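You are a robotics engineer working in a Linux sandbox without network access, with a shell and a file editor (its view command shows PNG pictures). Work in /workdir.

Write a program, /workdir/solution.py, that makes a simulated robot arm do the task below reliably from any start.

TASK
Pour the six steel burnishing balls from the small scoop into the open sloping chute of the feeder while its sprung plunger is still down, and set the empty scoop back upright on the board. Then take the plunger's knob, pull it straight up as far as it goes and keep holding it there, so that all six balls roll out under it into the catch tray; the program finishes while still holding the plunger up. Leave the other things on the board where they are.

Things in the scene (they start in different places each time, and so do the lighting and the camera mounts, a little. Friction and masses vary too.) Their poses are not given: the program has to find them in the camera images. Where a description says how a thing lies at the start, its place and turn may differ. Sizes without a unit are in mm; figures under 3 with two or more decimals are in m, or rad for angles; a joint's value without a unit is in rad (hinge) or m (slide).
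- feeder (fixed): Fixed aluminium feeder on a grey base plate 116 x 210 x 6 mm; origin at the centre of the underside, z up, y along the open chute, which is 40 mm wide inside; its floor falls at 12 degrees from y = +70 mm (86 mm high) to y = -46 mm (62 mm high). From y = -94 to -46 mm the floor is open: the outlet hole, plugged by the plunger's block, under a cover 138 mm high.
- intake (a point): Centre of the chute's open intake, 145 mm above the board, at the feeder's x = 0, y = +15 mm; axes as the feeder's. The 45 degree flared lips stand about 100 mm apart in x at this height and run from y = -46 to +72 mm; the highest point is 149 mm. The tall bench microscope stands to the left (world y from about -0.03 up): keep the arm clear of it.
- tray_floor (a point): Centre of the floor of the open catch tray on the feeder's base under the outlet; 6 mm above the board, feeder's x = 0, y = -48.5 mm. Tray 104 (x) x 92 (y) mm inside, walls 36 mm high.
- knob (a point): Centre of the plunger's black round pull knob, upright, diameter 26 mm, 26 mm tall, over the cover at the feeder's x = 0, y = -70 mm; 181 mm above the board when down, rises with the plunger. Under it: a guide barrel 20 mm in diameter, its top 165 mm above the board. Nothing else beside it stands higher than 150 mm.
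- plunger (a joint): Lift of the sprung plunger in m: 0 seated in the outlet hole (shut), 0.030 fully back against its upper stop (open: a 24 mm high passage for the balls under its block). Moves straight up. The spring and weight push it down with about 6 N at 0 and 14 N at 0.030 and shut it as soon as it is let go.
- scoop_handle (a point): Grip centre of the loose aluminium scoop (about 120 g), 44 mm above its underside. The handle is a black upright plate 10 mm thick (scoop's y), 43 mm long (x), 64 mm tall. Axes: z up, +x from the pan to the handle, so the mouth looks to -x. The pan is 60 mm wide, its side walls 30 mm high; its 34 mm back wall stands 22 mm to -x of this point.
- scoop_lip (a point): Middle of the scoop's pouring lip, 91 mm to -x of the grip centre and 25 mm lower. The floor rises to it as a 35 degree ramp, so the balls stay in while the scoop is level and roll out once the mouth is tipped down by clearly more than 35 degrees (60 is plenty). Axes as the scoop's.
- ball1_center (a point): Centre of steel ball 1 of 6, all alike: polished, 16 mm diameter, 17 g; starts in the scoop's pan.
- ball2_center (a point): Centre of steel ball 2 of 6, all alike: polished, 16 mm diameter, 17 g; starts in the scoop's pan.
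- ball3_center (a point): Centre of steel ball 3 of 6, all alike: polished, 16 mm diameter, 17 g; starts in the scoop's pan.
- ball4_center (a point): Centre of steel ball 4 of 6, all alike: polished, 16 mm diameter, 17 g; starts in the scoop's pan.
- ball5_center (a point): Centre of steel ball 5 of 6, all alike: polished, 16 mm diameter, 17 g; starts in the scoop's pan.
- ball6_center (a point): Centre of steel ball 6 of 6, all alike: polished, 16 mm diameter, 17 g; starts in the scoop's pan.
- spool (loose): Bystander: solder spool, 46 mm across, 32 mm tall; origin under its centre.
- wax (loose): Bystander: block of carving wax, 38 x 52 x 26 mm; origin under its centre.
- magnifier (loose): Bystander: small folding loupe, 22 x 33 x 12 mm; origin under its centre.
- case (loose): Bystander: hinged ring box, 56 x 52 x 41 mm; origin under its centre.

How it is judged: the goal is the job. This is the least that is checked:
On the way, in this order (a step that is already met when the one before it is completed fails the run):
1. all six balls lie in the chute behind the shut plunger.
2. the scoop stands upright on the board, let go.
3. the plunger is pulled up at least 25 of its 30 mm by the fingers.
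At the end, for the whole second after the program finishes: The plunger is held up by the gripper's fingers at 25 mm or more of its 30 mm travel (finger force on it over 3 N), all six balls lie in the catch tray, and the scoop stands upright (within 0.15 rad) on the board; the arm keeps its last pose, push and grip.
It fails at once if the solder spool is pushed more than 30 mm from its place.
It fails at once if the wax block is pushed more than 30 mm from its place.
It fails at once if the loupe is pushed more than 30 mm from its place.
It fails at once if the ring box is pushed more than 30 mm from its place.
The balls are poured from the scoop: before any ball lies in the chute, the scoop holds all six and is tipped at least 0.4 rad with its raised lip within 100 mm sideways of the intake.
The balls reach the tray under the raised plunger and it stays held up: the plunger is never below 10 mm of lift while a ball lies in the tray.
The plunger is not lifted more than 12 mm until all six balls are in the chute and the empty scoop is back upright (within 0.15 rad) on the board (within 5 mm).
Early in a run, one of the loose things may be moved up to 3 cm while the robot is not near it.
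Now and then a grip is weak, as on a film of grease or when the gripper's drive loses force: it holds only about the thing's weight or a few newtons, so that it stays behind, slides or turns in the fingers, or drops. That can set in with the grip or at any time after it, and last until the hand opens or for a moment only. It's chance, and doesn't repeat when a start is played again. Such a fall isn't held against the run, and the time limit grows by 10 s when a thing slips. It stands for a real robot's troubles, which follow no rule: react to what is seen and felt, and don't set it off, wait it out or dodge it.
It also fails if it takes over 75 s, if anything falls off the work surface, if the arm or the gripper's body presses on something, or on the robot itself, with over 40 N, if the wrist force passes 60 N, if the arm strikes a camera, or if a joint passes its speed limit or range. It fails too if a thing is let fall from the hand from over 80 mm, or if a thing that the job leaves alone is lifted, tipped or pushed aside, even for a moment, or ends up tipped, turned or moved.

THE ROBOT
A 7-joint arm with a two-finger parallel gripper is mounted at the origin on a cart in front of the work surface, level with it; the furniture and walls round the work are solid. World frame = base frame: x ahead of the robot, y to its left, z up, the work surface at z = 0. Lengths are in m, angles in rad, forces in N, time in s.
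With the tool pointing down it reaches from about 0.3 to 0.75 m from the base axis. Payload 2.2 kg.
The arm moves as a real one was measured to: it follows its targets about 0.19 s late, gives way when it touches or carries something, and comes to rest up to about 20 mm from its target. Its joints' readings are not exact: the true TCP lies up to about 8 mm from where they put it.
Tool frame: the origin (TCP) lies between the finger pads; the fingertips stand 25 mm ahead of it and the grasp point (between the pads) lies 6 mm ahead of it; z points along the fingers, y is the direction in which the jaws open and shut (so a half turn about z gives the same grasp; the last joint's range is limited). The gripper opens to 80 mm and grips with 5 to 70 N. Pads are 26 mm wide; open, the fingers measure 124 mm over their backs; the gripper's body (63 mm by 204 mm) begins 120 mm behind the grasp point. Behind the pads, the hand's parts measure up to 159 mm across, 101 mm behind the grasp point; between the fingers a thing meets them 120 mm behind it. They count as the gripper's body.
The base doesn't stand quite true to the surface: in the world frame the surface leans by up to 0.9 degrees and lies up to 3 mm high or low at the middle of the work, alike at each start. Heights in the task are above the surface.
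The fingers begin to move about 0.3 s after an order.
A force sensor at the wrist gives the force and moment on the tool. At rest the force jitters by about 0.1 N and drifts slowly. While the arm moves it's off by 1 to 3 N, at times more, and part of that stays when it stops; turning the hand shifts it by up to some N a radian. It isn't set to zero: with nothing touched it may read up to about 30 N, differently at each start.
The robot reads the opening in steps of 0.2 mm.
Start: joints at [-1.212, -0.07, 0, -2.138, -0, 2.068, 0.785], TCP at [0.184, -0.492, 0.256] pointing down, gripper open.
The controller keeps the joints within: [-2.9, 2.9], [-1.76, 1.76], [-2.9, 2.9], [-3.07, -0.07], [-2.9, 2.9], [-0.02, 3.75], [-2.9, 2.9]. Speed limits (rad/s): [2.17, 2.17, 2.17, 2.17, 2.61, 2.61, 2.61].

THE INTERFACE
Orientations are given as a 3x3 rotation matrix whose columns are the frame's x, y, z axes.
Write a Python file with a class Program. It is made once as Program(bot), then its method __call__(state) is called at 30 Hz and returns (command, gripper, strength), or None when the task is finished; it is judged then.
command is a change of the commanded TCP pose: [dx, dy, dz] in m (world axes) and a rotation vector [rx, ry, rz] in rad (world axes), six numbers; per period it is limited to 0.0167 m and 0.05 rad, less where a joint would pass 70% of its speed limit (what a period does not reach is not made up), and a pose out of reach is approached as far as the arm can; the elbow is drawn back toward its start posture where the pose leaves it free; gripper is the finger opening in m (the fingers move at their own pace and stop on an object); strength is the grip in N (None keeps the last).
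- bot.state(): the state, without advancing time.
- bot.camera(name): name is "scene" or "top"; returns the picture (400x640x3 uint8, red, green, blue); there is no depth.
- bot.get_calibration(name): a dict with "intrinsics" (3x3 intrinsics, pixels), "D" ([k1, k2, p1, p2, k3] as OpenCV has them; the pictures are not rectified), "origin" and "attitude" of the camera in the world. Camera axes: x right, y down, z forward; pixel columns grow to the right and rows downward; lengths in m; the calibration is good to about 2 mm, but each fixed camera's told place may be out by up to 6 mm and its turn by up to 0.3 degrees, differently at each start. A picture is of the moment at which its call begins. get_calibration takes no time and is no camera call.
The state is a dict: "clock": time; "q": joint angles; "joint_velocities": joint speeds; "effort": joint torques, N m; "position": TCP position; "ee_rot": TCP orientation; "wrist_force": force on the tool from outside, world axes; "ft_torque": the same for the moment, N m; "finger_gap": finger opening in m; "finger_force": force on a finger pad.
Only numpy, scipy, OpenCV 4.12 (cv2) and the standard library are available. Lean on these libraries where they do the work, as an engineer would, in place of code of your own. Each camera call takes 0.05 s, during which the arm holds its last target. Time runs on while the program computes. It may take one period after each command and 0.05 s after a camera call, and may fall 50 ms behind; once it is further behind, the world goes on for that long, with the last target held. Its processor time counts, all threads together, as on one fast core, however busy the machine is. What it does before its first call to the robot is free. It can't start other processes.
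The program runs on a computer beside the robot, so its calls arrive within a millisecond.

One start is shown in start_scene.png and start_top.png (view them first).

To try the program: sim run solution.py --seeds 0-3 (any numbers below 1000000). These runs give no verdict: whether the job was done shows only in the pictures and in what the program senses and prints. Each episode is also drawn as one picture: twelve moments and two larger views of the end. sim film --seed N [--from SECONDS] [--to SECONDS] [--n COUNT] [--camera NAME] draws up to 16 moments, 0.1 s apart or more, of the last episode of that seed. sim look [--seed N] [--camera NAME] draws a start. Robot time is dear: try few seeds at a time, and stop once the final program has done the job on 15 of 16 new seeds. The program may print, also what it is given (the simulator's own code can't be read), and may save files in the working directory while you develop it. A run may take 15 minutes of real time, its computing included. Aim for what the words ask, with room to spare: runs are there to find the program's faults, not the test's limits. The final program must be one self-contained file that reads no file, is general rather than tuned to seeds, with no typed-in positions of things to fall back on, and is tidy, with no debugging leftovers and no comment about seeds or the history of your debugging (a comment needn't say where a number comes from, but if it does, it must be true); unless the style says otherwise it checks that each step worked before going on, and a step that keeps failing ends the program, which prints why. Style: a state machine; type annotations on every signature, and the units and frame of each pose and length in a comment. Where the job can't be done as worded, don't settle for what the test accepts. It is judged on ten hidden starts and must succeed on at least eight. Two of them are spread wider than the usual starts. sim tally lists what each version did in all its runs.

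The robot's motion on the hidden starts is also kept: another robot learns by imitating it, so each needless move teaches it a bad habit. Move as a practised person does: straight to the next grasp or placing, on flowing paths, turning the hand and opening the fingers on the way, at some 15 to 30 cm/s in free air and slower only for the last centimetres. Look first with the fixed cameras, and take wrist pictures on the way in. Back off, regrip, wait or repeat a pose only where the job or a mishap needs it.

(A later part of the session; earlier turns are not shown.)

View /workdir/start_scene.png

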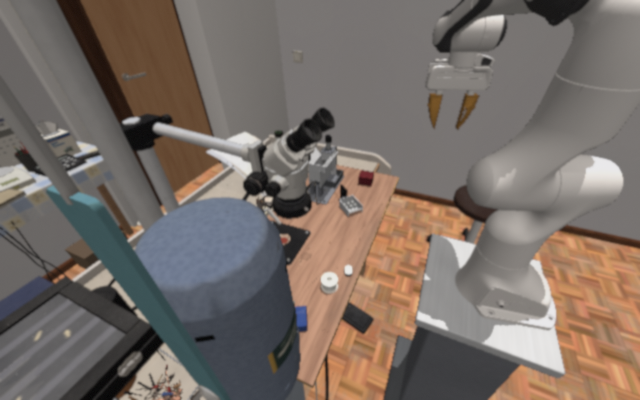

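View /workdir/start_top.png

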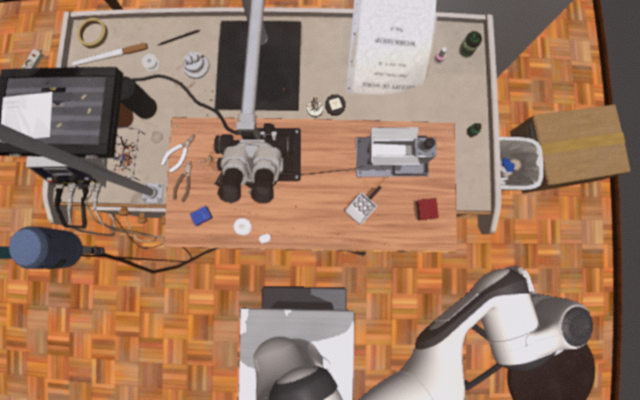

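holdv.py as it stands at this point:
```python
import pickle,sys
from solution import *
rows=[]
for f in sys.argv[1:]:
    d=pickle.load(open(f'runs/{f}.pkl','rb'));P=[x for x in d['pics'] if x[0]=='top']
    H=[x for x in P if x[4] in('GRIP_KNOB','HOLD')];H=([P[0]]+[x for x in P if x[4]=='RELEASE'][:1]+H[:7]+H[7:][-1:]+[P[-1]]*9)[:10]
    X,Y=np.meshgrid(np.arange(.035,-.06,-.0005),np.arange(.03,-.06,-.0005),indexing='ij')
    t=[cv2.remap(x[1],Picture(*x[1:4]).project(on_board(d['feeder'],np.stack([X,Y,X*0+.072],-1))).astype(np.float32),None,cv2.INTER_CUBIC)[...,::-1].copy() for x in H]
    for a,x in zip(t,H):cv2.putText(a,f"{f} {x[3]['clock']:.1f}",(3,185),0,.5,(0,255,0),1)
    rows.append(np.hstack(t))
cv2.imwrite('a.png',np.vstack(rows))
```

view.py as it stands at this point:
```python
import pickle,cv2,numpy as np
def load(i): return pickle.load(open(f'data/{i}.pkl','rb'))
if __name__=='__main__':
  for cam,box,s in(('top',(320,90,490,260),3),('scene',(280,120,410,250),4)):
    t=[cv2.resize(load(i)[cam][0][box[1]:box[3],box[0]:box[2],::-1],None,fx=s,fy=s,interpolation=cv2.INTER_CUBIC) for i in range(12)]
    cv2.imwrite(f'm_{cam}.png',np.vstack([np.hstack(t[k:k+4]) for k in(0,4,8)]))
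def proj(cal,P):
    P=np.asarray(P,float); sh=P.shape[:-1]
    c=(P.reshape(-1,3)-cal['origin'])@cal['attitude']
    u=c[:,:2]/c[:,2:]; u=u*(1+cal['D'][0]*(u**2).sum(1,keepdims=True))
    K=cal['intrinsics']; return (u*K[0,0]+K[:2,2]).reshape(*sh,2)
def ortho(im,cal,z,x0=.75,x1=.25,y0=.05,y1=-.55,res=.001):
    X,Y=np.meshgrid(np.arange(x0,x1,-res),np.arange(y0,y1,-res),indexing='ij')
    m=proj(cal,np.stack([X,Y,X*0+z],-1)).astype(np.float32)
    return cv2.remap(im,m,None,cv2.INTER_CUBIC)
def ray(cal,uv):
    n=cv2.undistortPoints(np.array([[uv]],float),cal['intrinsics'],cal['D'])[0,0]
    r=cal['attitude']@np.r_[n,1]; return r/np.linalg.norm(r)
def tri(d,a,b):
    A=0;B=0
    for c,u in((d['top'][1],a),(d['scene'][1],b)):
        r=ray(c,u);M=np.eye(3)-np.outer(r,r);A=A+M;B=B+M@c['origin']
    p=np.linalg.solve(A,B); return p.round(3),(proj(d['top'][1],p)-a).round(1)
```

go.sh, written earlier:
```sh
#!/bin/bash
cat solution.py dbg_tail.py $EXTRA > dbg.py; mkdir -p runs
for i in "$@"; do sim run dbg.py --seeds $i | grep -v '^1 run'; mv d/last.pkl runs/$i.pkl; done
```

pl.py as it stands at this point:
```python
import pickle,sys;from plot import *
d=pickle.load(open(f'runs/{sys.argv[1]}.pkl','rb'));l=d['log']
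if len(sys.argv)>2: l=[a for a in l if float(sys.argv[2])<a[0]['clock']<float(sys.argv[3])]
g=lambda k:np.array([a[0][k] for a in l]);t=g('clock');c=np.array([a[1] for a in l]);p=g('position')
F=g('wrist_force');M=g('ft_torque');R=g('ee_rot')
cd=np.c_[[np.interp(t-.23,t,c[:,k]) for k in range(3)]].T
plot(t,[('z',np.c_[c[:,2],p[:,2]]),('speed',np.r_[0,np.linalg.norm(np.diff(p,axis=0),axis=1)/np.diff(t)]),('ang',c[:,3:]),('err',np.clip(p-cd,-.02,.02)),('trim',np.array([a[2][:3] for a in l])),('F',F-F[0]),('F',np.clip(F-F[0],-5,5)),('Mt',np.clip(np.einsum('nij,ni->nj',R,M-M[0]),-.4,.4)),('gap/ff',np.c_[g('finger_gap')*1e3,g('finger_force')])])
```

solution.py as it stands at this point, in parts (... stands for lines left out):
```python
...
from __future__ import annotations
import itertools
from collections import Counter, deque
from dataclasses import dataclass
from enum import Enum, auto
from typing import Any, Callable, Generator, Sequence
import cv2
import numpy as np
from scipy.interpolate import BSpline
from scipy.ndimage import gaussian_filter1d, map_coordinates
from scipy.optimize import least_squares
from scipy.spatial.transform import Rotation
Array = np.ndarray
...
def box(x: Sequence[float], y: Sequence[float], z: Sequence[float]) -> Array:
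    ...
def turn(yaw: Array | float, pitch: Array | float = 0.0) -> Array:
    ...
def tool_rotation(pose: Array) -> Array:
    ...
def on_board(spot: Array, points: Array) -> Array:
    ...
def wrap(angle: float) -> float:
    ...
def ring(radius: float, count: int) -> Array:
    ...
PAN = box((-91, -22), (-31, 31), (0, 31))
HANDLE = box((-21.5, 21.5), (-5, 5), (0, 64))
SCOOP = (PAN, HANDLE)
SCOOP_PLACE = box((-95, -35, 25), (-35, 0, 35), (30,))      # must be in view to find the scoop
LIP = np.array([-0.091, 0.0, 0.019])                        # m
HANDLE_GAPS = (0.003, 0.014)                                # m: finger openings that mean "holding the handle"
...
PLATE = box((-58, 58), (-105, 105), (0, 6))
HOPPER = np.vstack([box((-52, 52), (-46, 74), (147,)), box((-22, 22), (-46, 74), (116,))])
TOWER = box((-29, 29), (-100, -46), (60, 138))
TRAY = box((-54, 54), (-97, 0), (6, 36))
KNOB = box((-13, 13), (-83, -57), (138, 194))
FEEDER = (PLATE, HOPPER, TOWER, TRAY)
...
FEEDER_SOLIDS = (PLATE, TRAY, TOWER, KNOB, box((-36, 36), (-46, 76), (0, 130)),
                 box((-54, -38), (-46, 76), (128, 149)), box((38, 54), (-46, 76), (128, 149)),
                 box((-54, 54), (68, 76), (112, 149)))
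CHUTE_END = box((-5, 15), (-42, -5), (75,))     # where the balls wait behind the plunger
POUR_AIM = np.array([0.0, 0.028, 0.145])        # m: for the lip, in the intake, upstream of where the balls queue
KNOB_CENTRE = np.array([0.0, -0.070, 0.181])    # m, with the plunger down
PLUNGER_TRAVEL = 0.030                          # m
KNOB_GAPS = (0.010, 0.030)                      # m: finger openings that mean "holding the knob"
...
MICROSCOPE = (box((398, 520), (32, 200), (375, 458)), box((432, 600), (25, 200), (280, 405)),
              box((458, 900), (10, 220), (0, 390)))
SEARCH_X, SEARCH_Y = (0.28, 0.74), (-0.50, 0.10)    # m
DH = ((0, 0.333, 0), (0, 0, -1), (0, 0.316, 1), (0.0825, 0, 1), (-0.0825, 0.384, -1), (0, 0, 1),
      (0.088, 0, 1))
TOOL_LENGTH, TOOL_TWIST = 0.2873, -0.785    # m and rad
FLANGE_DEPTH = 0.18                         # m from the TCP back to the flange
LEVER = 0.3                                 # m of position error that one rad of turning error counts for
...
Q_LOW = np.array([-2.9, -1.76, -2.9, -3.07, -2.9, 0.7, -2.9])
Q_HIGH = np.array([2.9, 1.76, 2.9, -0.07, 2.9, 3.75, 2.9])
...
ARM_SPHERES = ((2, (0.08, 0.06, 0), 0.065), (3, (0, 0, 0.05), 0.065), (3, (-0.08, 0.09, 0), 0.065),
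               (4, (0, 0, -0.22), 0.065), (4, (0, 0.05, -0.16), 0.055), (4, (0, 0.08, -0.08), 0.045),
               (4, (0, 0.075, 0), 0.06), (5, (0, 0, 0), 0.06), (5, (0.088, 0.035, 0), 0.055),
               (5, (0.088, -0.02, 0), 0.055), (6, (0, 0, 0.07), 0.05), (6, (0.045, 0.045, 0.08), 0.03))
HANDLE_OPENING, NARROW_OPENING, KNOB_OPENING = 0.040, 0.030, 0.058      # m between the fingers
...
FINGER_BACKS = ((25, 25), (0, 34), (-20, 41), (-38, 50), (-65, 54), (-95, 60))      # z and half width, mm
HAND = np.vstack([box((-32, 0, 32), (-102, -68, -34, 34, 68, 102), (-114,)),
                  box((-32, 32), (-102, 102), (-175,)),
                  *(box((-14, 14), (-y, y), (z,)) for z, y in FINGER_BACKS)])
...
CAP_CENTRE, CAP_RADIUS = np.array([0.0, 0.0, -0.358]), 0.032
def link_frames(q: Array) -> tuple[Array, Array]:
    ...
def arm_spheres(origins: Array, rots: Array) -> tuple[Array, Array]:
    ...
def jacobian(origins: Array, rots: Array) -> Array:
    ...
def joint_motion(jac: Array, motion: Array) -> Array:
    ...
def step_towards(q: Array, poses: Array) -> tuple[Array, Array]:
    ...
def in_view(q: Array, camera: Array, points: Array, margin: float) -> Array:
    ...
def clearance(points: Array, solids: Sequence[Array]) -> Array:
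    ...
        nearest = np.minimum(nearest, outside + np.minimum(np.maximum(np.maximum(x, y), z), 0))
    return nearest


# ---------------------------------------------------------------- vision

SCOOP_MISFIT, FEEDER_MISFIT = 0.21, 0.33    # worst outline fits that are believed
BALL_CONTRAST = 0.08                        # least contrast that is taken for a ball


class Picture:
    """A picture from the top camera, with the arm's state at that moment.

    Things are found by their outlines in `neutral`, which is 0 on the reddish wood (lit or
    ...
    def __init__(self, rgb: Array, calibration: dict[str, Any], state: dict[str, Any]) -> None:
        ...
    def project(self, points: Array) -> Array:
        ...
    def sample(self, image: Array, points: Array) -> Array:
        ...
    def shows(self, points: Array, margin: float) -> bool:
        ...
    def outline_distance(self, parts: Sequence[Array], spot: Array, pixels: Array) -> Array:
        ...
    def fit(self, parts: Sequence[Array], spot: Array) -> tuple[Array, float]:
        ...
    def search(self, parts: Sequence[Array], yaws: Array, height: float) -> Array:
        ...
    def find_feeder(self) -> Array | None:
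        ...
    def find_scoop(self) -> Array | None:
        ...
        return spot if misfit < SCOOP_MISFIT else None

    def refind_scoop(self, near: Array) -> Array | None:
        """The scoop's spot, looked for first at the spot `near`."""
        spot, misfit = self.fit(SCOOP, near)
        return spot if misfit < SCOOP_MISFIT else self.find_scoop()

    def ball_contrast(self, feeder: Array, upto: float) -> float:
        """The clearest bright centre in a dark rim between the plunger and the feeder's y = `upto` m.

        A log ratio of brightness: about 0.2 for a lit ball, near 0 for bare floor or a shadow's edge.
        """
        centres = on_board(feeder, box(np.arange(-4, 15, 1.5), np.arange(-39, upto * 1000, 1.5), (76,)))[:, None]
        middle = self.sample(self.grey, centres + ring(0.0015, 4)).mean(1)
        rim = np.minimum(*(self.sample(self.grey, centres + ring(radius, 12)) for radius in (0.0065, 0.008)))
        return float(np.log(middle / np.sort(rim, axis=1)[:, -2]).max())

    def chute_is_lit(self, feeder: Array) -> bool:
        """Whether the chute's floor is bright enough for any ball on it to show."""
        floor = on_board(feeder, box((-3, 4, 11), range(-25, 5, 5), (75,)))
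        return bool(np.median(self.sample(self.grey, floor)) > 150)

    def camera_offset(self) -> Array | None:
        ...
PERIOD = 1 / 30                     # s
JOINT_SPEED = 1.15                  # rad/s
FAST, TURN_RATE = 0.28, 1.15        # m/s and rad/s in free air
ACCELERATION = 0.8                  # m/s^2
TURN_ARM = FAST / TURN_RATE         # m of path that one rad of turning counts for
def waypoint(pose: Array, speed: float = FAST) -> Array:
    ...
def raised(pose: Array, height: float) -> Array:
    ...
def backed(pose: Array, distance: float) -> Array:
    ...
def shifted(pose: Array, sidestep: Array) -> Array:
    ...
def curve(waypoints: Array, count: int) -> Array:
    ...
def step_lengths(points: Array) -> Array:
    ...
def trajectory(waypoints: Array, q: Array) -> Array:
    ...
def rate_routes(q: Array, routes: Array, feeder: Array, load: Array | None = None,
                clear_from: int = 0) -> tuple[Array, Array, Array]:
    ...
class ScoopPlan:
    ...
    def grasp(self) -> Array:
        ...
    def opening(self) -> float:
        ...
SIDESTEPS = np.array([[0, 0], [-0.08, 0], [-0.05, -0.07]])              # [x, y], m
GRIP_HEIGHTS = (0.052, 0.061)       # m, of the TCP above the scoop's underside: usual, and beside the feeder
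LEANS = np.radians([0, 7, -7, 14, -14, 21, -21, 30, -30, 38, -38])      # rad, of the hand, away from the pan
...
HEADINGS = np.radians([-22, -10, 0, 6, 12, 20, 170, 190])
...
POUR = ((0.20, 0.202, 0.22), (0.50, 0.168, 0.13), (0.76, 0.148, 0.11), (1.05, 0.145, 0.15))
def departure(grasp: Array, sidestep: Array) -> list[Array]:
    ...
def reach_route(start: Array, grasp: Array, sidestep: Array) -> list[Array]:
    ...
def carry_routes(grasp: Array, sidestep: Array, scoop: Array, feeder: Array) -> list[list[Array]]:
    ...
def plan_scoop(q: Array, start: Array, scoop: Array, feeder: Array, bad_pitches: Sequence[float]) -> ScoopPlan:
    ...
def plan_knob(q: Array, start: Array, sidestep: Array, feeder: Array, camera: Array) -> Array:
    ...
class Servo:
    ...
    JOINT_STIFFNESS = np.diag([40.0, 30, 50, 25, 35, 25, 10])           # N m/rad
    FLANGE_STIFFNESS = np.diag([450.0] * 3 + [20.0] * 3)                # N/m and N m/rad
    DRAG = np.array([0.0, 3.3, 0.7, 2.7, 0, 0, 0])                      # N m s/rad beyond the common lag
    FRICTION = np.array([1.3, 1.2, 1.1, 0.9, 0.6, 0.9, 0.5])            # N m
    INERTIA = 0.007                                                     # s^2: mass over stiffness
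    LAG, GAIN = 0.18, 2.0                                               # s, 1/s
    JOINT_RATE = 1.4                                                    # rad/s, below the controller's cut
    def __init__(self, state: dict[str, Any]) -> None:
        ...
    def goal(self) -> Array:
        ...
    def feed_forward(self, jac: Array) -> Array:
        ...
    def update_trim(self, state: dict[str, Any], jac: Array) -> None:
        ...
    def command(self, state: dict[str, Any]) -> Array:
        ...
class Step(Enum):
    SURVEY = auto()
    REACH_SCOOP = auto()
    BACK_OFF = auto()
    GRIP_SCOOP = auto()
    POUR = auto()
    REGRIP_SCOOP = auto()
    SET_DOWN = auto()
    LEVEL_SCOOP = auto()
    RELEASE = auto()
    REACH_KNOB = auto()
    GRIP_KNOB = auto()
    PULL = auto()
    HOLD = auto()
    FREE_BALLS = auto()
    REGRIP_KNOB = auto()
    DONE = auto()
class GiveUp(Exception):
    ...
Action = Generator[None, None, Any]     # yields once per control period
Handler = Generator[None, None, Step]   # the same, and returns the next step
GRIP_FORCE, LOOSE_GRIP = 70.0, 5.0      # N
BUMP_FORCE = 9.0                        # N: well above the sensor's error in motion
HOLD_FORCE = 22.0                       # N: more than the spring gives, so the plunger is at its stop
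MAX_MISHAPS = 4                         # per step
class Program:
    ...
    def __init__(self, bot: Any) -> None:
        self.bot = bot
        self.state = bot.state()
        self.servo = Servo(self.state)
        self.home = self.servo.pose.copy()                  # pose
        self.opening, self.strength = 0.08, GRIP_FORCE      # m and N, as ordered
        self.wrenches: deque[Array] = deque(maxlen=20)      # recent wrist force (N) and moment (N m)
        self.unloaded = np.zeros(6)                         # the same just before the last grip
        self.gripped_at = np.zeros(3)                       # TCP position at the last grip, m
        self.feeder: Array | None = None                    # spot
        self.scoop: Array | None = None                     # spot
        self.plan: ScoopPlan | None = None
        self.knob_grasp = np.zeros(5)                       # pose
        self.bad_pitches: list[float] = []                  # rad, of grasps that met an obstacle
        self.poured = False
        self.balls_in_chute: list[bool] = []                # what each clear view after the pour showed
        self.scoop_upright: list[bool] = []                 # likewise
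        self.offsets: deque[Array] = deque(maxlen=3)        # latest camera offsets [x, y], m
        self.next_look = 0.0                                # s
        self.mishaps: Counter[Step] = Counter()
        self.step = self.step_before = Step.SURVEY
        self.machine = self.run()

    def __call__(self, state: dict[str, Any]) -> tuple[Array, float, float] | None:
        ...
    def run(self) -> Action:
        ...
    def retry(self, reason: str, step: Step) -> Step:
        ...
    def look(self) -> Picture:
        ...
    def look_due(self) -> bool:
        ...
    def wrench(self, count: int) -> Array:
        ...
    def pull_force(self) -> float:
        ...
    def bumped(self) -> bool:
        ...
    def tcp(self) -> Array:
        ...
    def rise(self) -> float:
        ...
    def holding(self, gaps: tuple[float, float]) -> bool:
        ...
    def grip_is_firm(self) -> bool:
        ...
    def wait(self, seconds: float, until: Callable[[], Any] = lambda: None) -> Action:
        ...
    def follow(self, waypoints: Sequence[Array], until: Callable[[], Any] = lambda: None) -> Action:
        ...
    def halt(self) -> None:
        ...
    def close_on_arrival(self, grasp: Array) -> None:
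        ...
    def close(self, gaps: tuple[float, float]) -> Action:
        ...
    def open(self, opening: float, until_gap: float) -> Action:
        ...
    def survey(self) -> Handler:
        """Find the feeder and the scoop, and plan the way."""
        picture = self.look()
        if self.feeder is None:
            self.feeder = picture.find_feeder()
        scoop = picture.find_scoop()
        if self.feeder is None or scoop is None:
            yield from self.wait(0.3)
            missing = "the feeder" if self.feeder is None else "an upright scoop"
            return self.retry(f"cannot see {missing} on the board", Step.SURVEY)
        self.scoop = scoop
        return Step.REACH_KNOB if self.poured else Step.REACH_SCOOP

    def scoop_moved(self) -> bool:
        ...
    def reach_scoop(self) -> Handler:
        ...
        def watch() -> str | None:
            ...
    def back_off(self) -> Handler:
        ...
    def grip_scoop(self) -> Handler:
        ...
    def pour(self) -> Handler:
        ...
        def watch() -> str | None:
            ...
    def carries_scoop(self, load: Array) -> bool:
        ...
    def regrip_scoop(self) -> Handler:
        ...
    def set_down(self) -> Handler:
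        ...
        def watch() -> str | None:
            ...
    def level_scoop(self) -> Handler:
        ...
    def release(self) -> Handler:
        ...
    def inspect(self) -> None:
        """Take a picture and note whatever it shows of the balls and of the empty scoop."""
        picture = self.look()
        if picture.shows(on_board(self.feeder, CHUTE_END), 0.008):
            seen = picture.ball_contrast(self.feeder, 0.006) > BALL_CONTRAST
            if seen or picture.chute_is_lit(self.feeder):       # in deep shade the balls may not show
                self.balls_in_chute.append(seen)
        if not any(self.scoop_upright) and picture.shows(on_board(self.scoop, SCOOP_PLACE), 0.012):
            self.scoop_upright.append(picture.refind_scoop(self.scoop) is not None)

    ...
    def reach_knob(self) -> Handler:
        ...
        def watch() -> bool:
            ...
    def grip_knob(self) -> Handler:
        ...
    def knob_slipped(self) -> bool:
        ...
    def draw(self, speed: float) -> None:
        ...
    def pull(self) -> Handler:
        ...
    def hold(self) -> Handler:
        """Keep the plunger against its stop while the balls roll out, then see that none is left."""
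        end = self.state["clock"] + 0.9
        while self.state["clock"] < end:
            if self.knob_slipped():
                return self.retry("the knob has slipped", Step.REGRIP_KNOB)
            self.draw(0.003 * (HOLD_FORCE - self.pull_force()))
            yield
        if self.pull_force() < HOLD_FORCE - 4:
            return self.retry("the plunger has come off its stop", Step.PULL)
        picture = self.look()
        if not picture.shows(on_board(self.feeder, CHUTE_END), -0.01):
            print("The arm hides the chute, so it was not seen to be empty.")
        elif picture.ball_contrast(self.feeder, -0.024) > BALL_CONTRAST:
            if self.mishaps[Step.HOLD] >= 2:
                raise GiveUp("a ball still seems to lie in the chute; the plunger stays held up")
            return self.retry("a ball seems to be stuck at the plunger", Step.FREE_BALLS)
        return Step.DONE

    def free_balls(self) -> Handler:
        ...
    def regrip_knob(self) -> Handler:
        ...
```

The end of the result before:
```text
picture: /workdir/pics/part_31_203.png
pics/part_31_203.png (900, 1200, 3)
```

```bash
cd /workdir && cat > ends.py <<'E'
import cv2,glob,os,sys,numpy as np
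t=[]
for s in sys.argv[1:]:
    im=cv2.imread(max(glob.glob(f'pics/film_*_{s}.png'),key=os.path.getmtime))
    a=cv2.resize(im[675+140:675+290,250:450],None,fx=3,fy=3,interpolation=cv2.INTER_CUBIC)
    b=cv2.resize(im[675+140:675+290,600+250:600+400],None,fx=3,fy=3,interpolation=cv2.INTER_CUBIC)
    c=np.hstack([a,b]);cv2.putText(c,s,(5,25),0,.8,(0,255,0),2);t.append(c)
if len(t)%2:t.append(t[0]*0)
cv2.imwrite('a.png',np.vstack([np.hstack(t[k:k+2]) for k in range(0,len(t),2)]))
E
python3 ends.py 200 201 202 203
```

View /workdir/a.png

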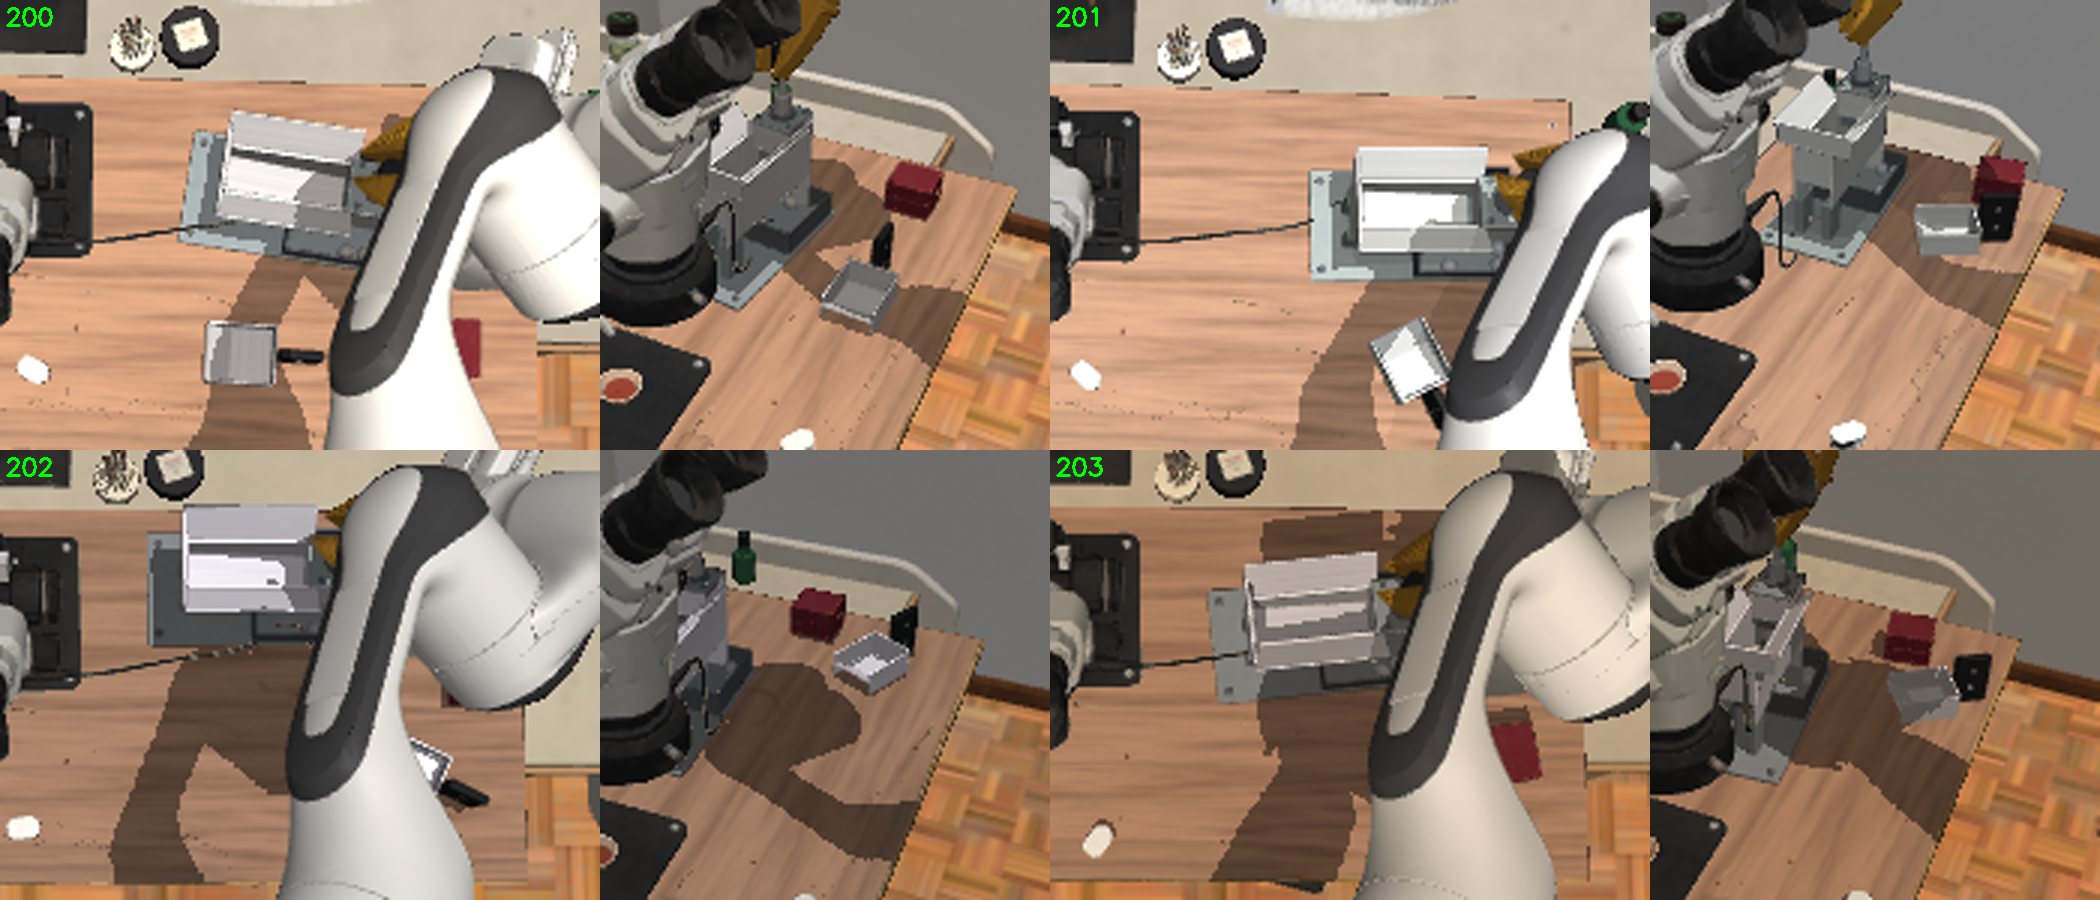

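```bash
cd /workdir && cp runs/7.pkl runs/7jam.pkl; ./go.sh 203 | tail -6; python3 holdv.py 203 7jam 4; cat balls.py; ls runs
```

View /workdir/a.png

```text
    21.8 s, HOLD: a ball seems to be stuck at the plunger.
       PULL err [ -6.9   2.3 -13.8] gap 21.7
    24.5 s, HOLD: a ball seems to be stuck at the plunger.
       PULL err [ -4.8   0.9 -12.5] gap 21.7
    Gave up in HOLD: a ball still seems to lie in the chute; the plunger stays held up.
seed 203 drawn, picture: /workdir/pics/film_68_203.png
import pickle,sys,glob
from solution import *
from view import load
def score(p,f,ys=(-42,6)):
    c=on_board(f,box(np.arange(-4,15,1.5),np.arange(*ys,1.5),(76,)))
    g=np.log(p.grey)
    mid=p.sample(g,c[:,None]+ring(.0015,4)).mean(1)
    rim=np.min([p.sample(g,c[:,None]+ring(r,12)) for r in(.0065,.008)],0)
    d=np.sort(mid[:,None]-rim,1)
    return d[:,1].max()
for f in sorted(glob.glob('runs/*.pkl')):
    d=pickle.load(open(f,'rb'));o=[]
    for x in d['pics']:
        if x[0]!='top':continue
        p=Picture(*x[1:4])
        if p.shows(on_board(d['feeder'],CHUTE_END)):o.append(f"{x[4][0]+x[4][-1]}:{score(p,d['feeder'])*100:.0f}")
    print(f,' '.join(o))
print([round(score(p:=Picture(*load(i)['top'],None),p.find_feeder())*100) for i in range(24)])
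print('jam window')
for f in sorted(glob.glob('runs/*.pkl')):
    d=pickle.load(open(f,'rb'))
    print(f,' '.join(f"{x[4][0]+x[4][-1]}:{score(Picture(*x[1:4]),d['feeder'],(-42,-30))*100:.0f}" for x in d['pics'] if x[0]=='top' and x[4] in('RELEASE','GRIP_KNOB','HOLD')))
0.pkl
1.pkl
10.pkl
12.pkl
13.pkl
15.pkl
16.pkl
19.pkl
203.pkl
21.pkl
24.pkl
25.pkl
26.pkl
27.pkl
3.pkl
4.pkl
7.pkl
7b.pkl
7jam.pkl
8.pkl
```

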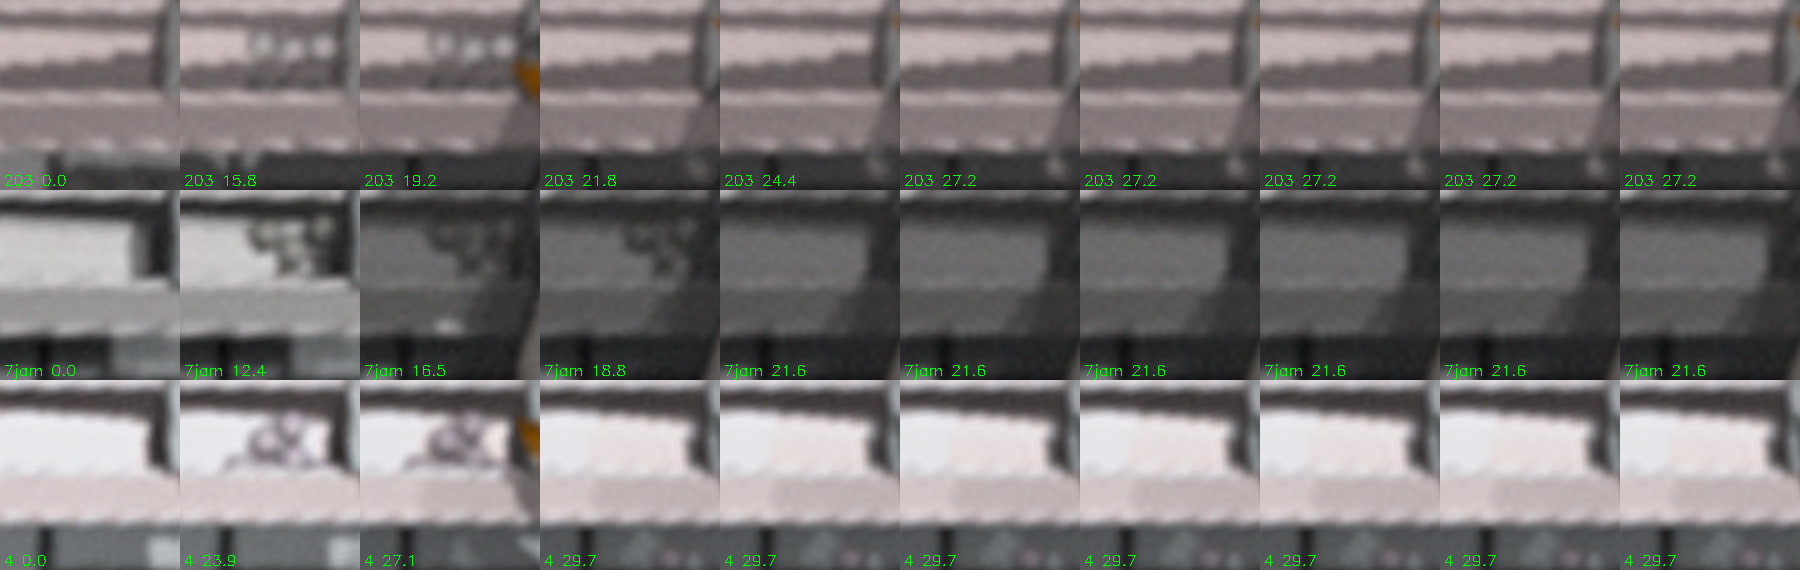

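```bash
cd /workdir && cat > balls2.py <<'E'
import pickle,sys,glob
from solution import *
from view import load
def cmap(p,f,n,k,up):
    c=on_board(f,box(np.arange(-4,15,1.5),np.arange(-39,up,1.5),(76,)))[:,None]
    mid=p.sample(p.grey,c+ring(.0015,4)).mean(1)
    rim=np.minimum(*(p.sample(p.grey,c+ring(r,n)) for r in(.0065,.008)))
    return np.log(mid/np.sort(rim,1)[:,-k])
D={f:pickle.load(open(f,'rb')) for f in sorted(glob.glob('runs/*.pkl'))}
data=[]
for f,d in D.items():
    P=[x for x in d['pics'] if x[0]=='top'];p0=Picture(*P[0][1:4]);first=True
    for x in P[1:]:
        p=Picture(*x[1:4])
        if not p.shows(on_board(d['feeder'],CHUTE_END),-0.01 if x[4] in('HOLD','GRIP_KNOB') else .008):continue
        lab={'RELEASE':1,'REACH_KNOB':1,'GRIP_KNOB':1,'REACH_SCOOP':0,'SURVEY':0,'HOLD':0}.get(x[4])
        if x[4]=='HOLD' and f in('runs/7.pkl','runs/7jam.pkl') and first:lab=2;first=False
        if lab is not None:data.append((f[5:-4]+x[4][0]+x[4][-1],lab,p0,p,d['feeder']))
for n,k in((12,2),(12,1),(16,1)):
  for up in(-24,6):
    for base in(0,1):
        r=[(round(100*(cmap(p,f,n,k,up)-base*np.maximum(cmap(p0,f,n,k,up),0)).max()),nm,l) for nm,l,p0,p,f in data]
        print(n,k,up,base,'neg',[x[:2] for x in sorted(x for x in r if x[2]==0)[-4:]],'pos',[x[:2] for x in sorted(x for x in r if x[2]==1)[:7]],'jam',[x[0] for x in r if x[2]==2][:1])
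print(Counter(x[1] for x in data))
E
python3 balls2.py
```

```text
12 2 -24 0 neg [(11, '203RP'), (11, '203RP'), (12, '203HD'), (12, '203RP')] pos [(6, '25GB'), (6, '26GB'), (10, '10RE'), (10, '27GB'), (12, '21GB'), (12, '21RB'), (12, '21RE')] jam [12]
12 2 -24 1 neg [(2, '8HD'), (2, '8HD'), (2, '8HD'), (2, '8HD')] pos [(6, '25GB'), (6, '26GB'), (10, '10RE'), (10, '27GB'), (12, '21GB'), (12, '21RB'), (12, '21RB')] jam [12]
12 2 6 0 neg [(11, '203RP'), (12, '203HD'), (12, '203RP'), (22, '10HD')] pos [(6, '25GB'), (9, '26GB'), (13, '7GB'), (13, '7jamGB'), (14, '12RB'), (14, '12RB'), (14, '12RB')] jam [12]
12 2 6 1 neg [(4, '13HD'), (4, '13HD'), (4, '13HD'), (21, '10HD')] pos [(6, '25GB'), (9, '26GB'), (12, '25RB'), (13, '25RB'), (13, '7GB'), (13, '7jamGB'), (14, '12RB')] jam [12]
12 1 -24 0 neg [(2, '21HD'), (3, '203RP'), (3, '203RP'), (3, '21RP')] pos [(2, '25GB'), (3, '26GB'), (4, '10RE'), (6, '7GB'), (6, '7jamGB'), (7, '10GB'), (7, '21RB')] jam [6]
12 1 -24 1 neg [(1, '8RP'), (2, '1RP'), (2, '21HD'), (2, '21RP')] pos [(2, '25GB'), (3, '26GB'), (4, '10RE'), (6, '7GB'), (6, '7jamGB'), (7, '10GB'), (7, '21RB')] jam [6]
12 1 6 0 neg [(3, '203RP'), (3, '203RP'), (3, '21RP'), (15, '10HD')] pos [(2, '25GB'), (3, '26GB'), (7, '7GB'), (7, '7jamGB'), (8, '12GB'), (9, '12RB'), (9, '12RB')] jam [9]
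12 1 6 1 neg [(2, '21RP'), (2, '25RP'), (2, '25RP'), (15, '10HD')] pos [(2, '25GB'), (3, '26GB'), (7, '7GB'), (7, '7jamGB'), (8, '12GB'), (9, '12RB'), (9, '12RB')] jam [9]
16 1 -24 0 neg [(2, '21HD'), (2, '21RP'), (3, '203RP'), (3, '203RP')] pos [(2, '25GB'), (3, '26GB'), (5, '10RE'), (6, '7GB'), (6, '7jamGB'), (7, '10GB'), (7, '21GB')] jam [6]
16 1 -24 1 neg [(1, '8HD'), (1, '8RP'), (2, '21HD'), (2, '21RP')] pos [(2, '25GB'), (3, '26GB'), (5, '10RE'), (6, '7GB'), (6, '7jamGB'), (7, '10GB'), (7, '21GB')] jam [6]
16 1 6 0 neg [(2, '25RP'), (3, '203RP'), (3, '203RP'), (13, '10HD')] pos [(2, '25GB'), (3, '26GB'), (7, '7GB'), (7, '7jamGB'), (8, '12GB'), (9, '12RB'), (9, '12RB')] jam [9]
16 1 6 1 neg [(2, '21HD'), (2, '21RP'), (2, '25RP'), (13, '10HD')] pos [(2, '25GB'), (3, '26GB'), (7, '7GB'), (7, '7jamGB'), (8, '12GB'), (9, '12RB'), (9, '12RB')] jam [9]
Counter({0: 131, 1: 62, 2: 2})
```

```bash
cd /workdir && python3 holdv.py 10 13 && python3 -c "
import cv2;a=cv2.imread('a.png')[:,:900];cv2.imwrite('a.png',cv2.resize(a,None,fx=1.8,fy=1.8))"
```

View /workdir/a.png

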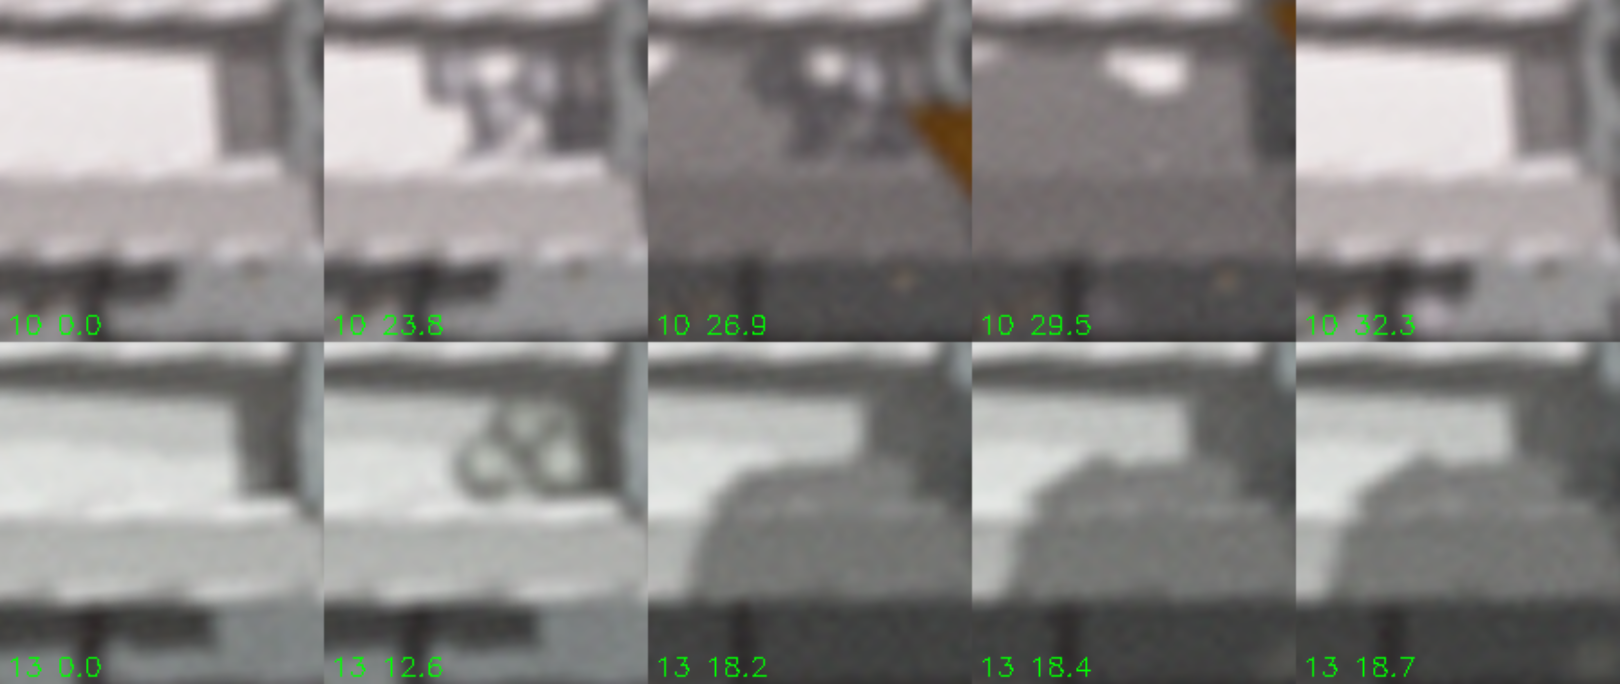

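```bash
cd /workdir && python3 - <<'E'
s=open('solution.py').read()
def rep(a,b):
    global s
    assert s.count(a)==1,a
    s=s.replace(a,b)
rep("BALL_CONTRAST = 0.08 ","BALL_CONTRAST = 0.06 ")
rep('''    def ball_contrast(self, feeder: Array, upto: float) -> float:
        """The clearest bright centre in a dark rim between the plunger and the feeder's y = `upto` m.

        A log ratio of brightness: about 0.2 for a lit ball, near 0 for bare floor or a shadow's edge.
        """
        centres = on_board(feeder, box(np.arange(-4, 15, 1.5), np.arange(-39, upto * 1000, 1.5), (76,)))[:, None]
        middle = self.sample(self.grey, centres + ring(0.0015, 4)).mean(1)
        rim = np.minimum(*(self.sample(self.grey, centres + ring(radius, 12)) for radius in (0.0065, 0.008)))
        return float(np.log(middle / np.sort(rim, axis=1)[:, -2]).max())
''','''    def ball_contrast(self, centres: Array) -> Array:
        """How clearly each world point is a bright centre in a dark rim of a ball's size.

        A log ratio of brightness: about 0.2 for a lit ball, near 0 for bare floor or a shadow's edge.
        """
        centres = centres[:, None]
        middle = self.sample(self.grey, centres + ring(0.0015, 4)).mean(1)
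        rim = np.minimum(*(self.sample(self.grey, centres + ring(radius, 12)) for radius in (0.0065, 0.008)))
        return np.log(middle / np.sort(rim, axis=1)[:, -2])

    def shows_ball(self, empty: Picture, feeder: Array, upto: float) -> bool:
        """Whether a ball shows between the plunger and the feeder's y = `upto` m.

        Patches of light that look the same in `empty`, a picture of the empty chute, do not count.
        """
        centres = on_board(feeder, box(np.arange(-4, 15, 1.5), np.arange(-39, upto * 1000, 1.5), (76,)))
        gain = self.ball_contrast(centres) - np.maximum(empty.ball_contrast(centres), 0)
        return bool(gain.max() > BALL_CONTRAST)
''')
rep("picture.ball_contrast(self.feeder, 0.006) > BALL_CONTRAST","picture.shows_ball(self.empty_chute, self.feeder, 0.006)")
rep("picture.ball_contrast(self.feeder, -0.024) > BALL_CONTRAST","picture.shows_ball(self.empty_chute, self.feeder, -0.024)")
rep("            self.feeder = picture.find_feeder()\n","            self.feeder, self.empty_chute = picture.find_feeder(), picture\n")
rep("        self.plan: ScoopPlan | None = None\n","        self.empty_chute: Picture | None = None             # taken before the pour\n        self.plan: ScoopPlan | None = None\n")
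open('solution.py','w').write(s)
E
cat > p203.py <<'E'
import pickle,sys,solution as S
from solution import *
d=pickle.load(open(f'runs/{sys.argv[1]}.pkl','rb'));st=d['log'][0][0];f,s=d['feeder'],d['scoop'];print(f,s)
np.set_printoptions(precision=3,suppress=True)
for H in [S.HEADINGS]+[np.radians([h]) for h in(-22,0,12,20,170,190)]:
    S.HEADINGS=H;P=plan_scoop(st['q'],Servo(st).pose,s,f,[])
    c,g,q=rate_routes(st['q'][None],curve(P.reach[None],14),f);c2,g2,q2=rate_routes(q,curve(P.carry[None],26),f)
    print(np.degrees(H)[:2],'hd',np.degrees(wrap(s[2]+P.carry[-1,3]-P.carry[0,3]-f[2])).round(),'swing',np.degrees(P.carry[-1,3]-P.carry[0,3]).round(),P.grasp,P.carry[4,:3],c,c2,g2,len(trajectory(P.carry,q[0]))/30,q2[0])
E
python3 p203.py 203
```

```text
[ 0.56191139 -0.1695556   0.10756884] [ 0.3538757  -0.29765276  3.77333762]
[-22. -10.] hd 12.0 swing 162.0 [ 0.351 -0.299  0.052 -2.51   0.   ] [ 0.437 -0.246  0.23 ] [2.293] [5.24] [0.034] 5.633333333333334 [-0.904 -0.13   0.483 -2.502  1.808  2.456 -1.456]
[-22.] hd -22.0 swing 128.0 [ 0.35  -0.301  0.052  0.632 -0.122] [ 0.35  -0.301  0.31 ] [2.624] [16.573] [-0.008] 5.333333333333333 [-0.514 -0.064  0.286 -2.74   0.062  3.606 -2.369]
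[0.] hd 0.0 swing 150.0 [ 0.344 -0.305  0.052 -2.51   0.524] [ 0.435 -0.253  0.23 ] [2.28] [6.586] [0.024] 5.433333333333334 [-0.921 -0.16   0.654 -2.399  0.666  2.69  -0.116]
[12.] hd 12.0 swing 162.0 [ 0.351 -0.299  0.052 -2.51   0.   ] [ 0.437 -0.246  0.23 ] [2.293] [5.24] [0.034] 5.633333333333334 [-0.904 -0.13   0.483 -2.502  1.808  2.456 -1.456]
[20.] hd 20.0 swing 170.0 [ 0.351 -0.299  0.052 -2.51   0.   ] [ 0.435 -0.244  0.23 ] [2.293] [5.593] [0.035] 5.633333333333334 [-0.956 -0.077  0.461 -2.451  1.625  2.331 -1.439]
[170.] hd 170.0 swing -40.0 [ 0.35  -0.301  0.052  0.632 -0.122] [ 0.388 -0.253  0.23 ] [2.624] [28.932] [0.019] 5.0 [-0.282  1.157  0.376 -0.413 -0.421  0.7    0.71 ]
[190.] hd -170.0 swing -20.0 [ 0.35  -0.301  0.052  0.632 -0.122] [ 0.389 -0.26   0.23 ] [2.624] [19.114] [-0.013] 4.066666666666666 [-0.141  1.147  0.295 -0.416 -0.666  0.7    0.283]
```

```bash
cd /workdir && sim run solution.py --seeds 210-213 | grep -v drawn; sim tally | tail -1; python3 ends.py 210 211 212 213
```

View /workdir/a.png

```text
seed 210: ran (20.62 s, 0.42 s of it while the program computed)
  peaks (forces smoothed over 0.04 s; joint_speed as a share of its limit): {'wrist_N': 22.8, 'joint_speed': 0.46}
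  printed:
    Done: the plunger is held at its upper stop.
seed 211: ran (22.95 s, 0.43 s of it while the program computed)
  peaks (forces smoothed over 0.04 s; joint_speed as a share of its limit): {'wrist_N': 22.83, 'joint_speed': 0.59}
  printed:
    Done: the plunger is held at its upper stop.
seed 212: ran (20.32 s, 0.42 s of it while the program computed)
  peaks (forces smoothed over 0.04 s; joint_speed as a share of its limit): {'wrist_N': 23.13, 'joint_speed': 0.53}
  printed:
    Done: the plunger is held at its upper stop.
seed 213: ran (20.6 s, 0.42 s of it while the program computed)
  peaks (forces smoothed over 0.04 s; joint_speed as a share of its limit): {'wrist_N': 23.33, 'joint_speed': 0.46}
  printed:
    Done: the plunger is held at its upper stop.
4 run
version 20, solution.py as it stands: 4 runs, on seeds 210-213; peak wrist force 23 N, highest fall 64 mm, largest shift of a thing to be left alone 0 mm
```

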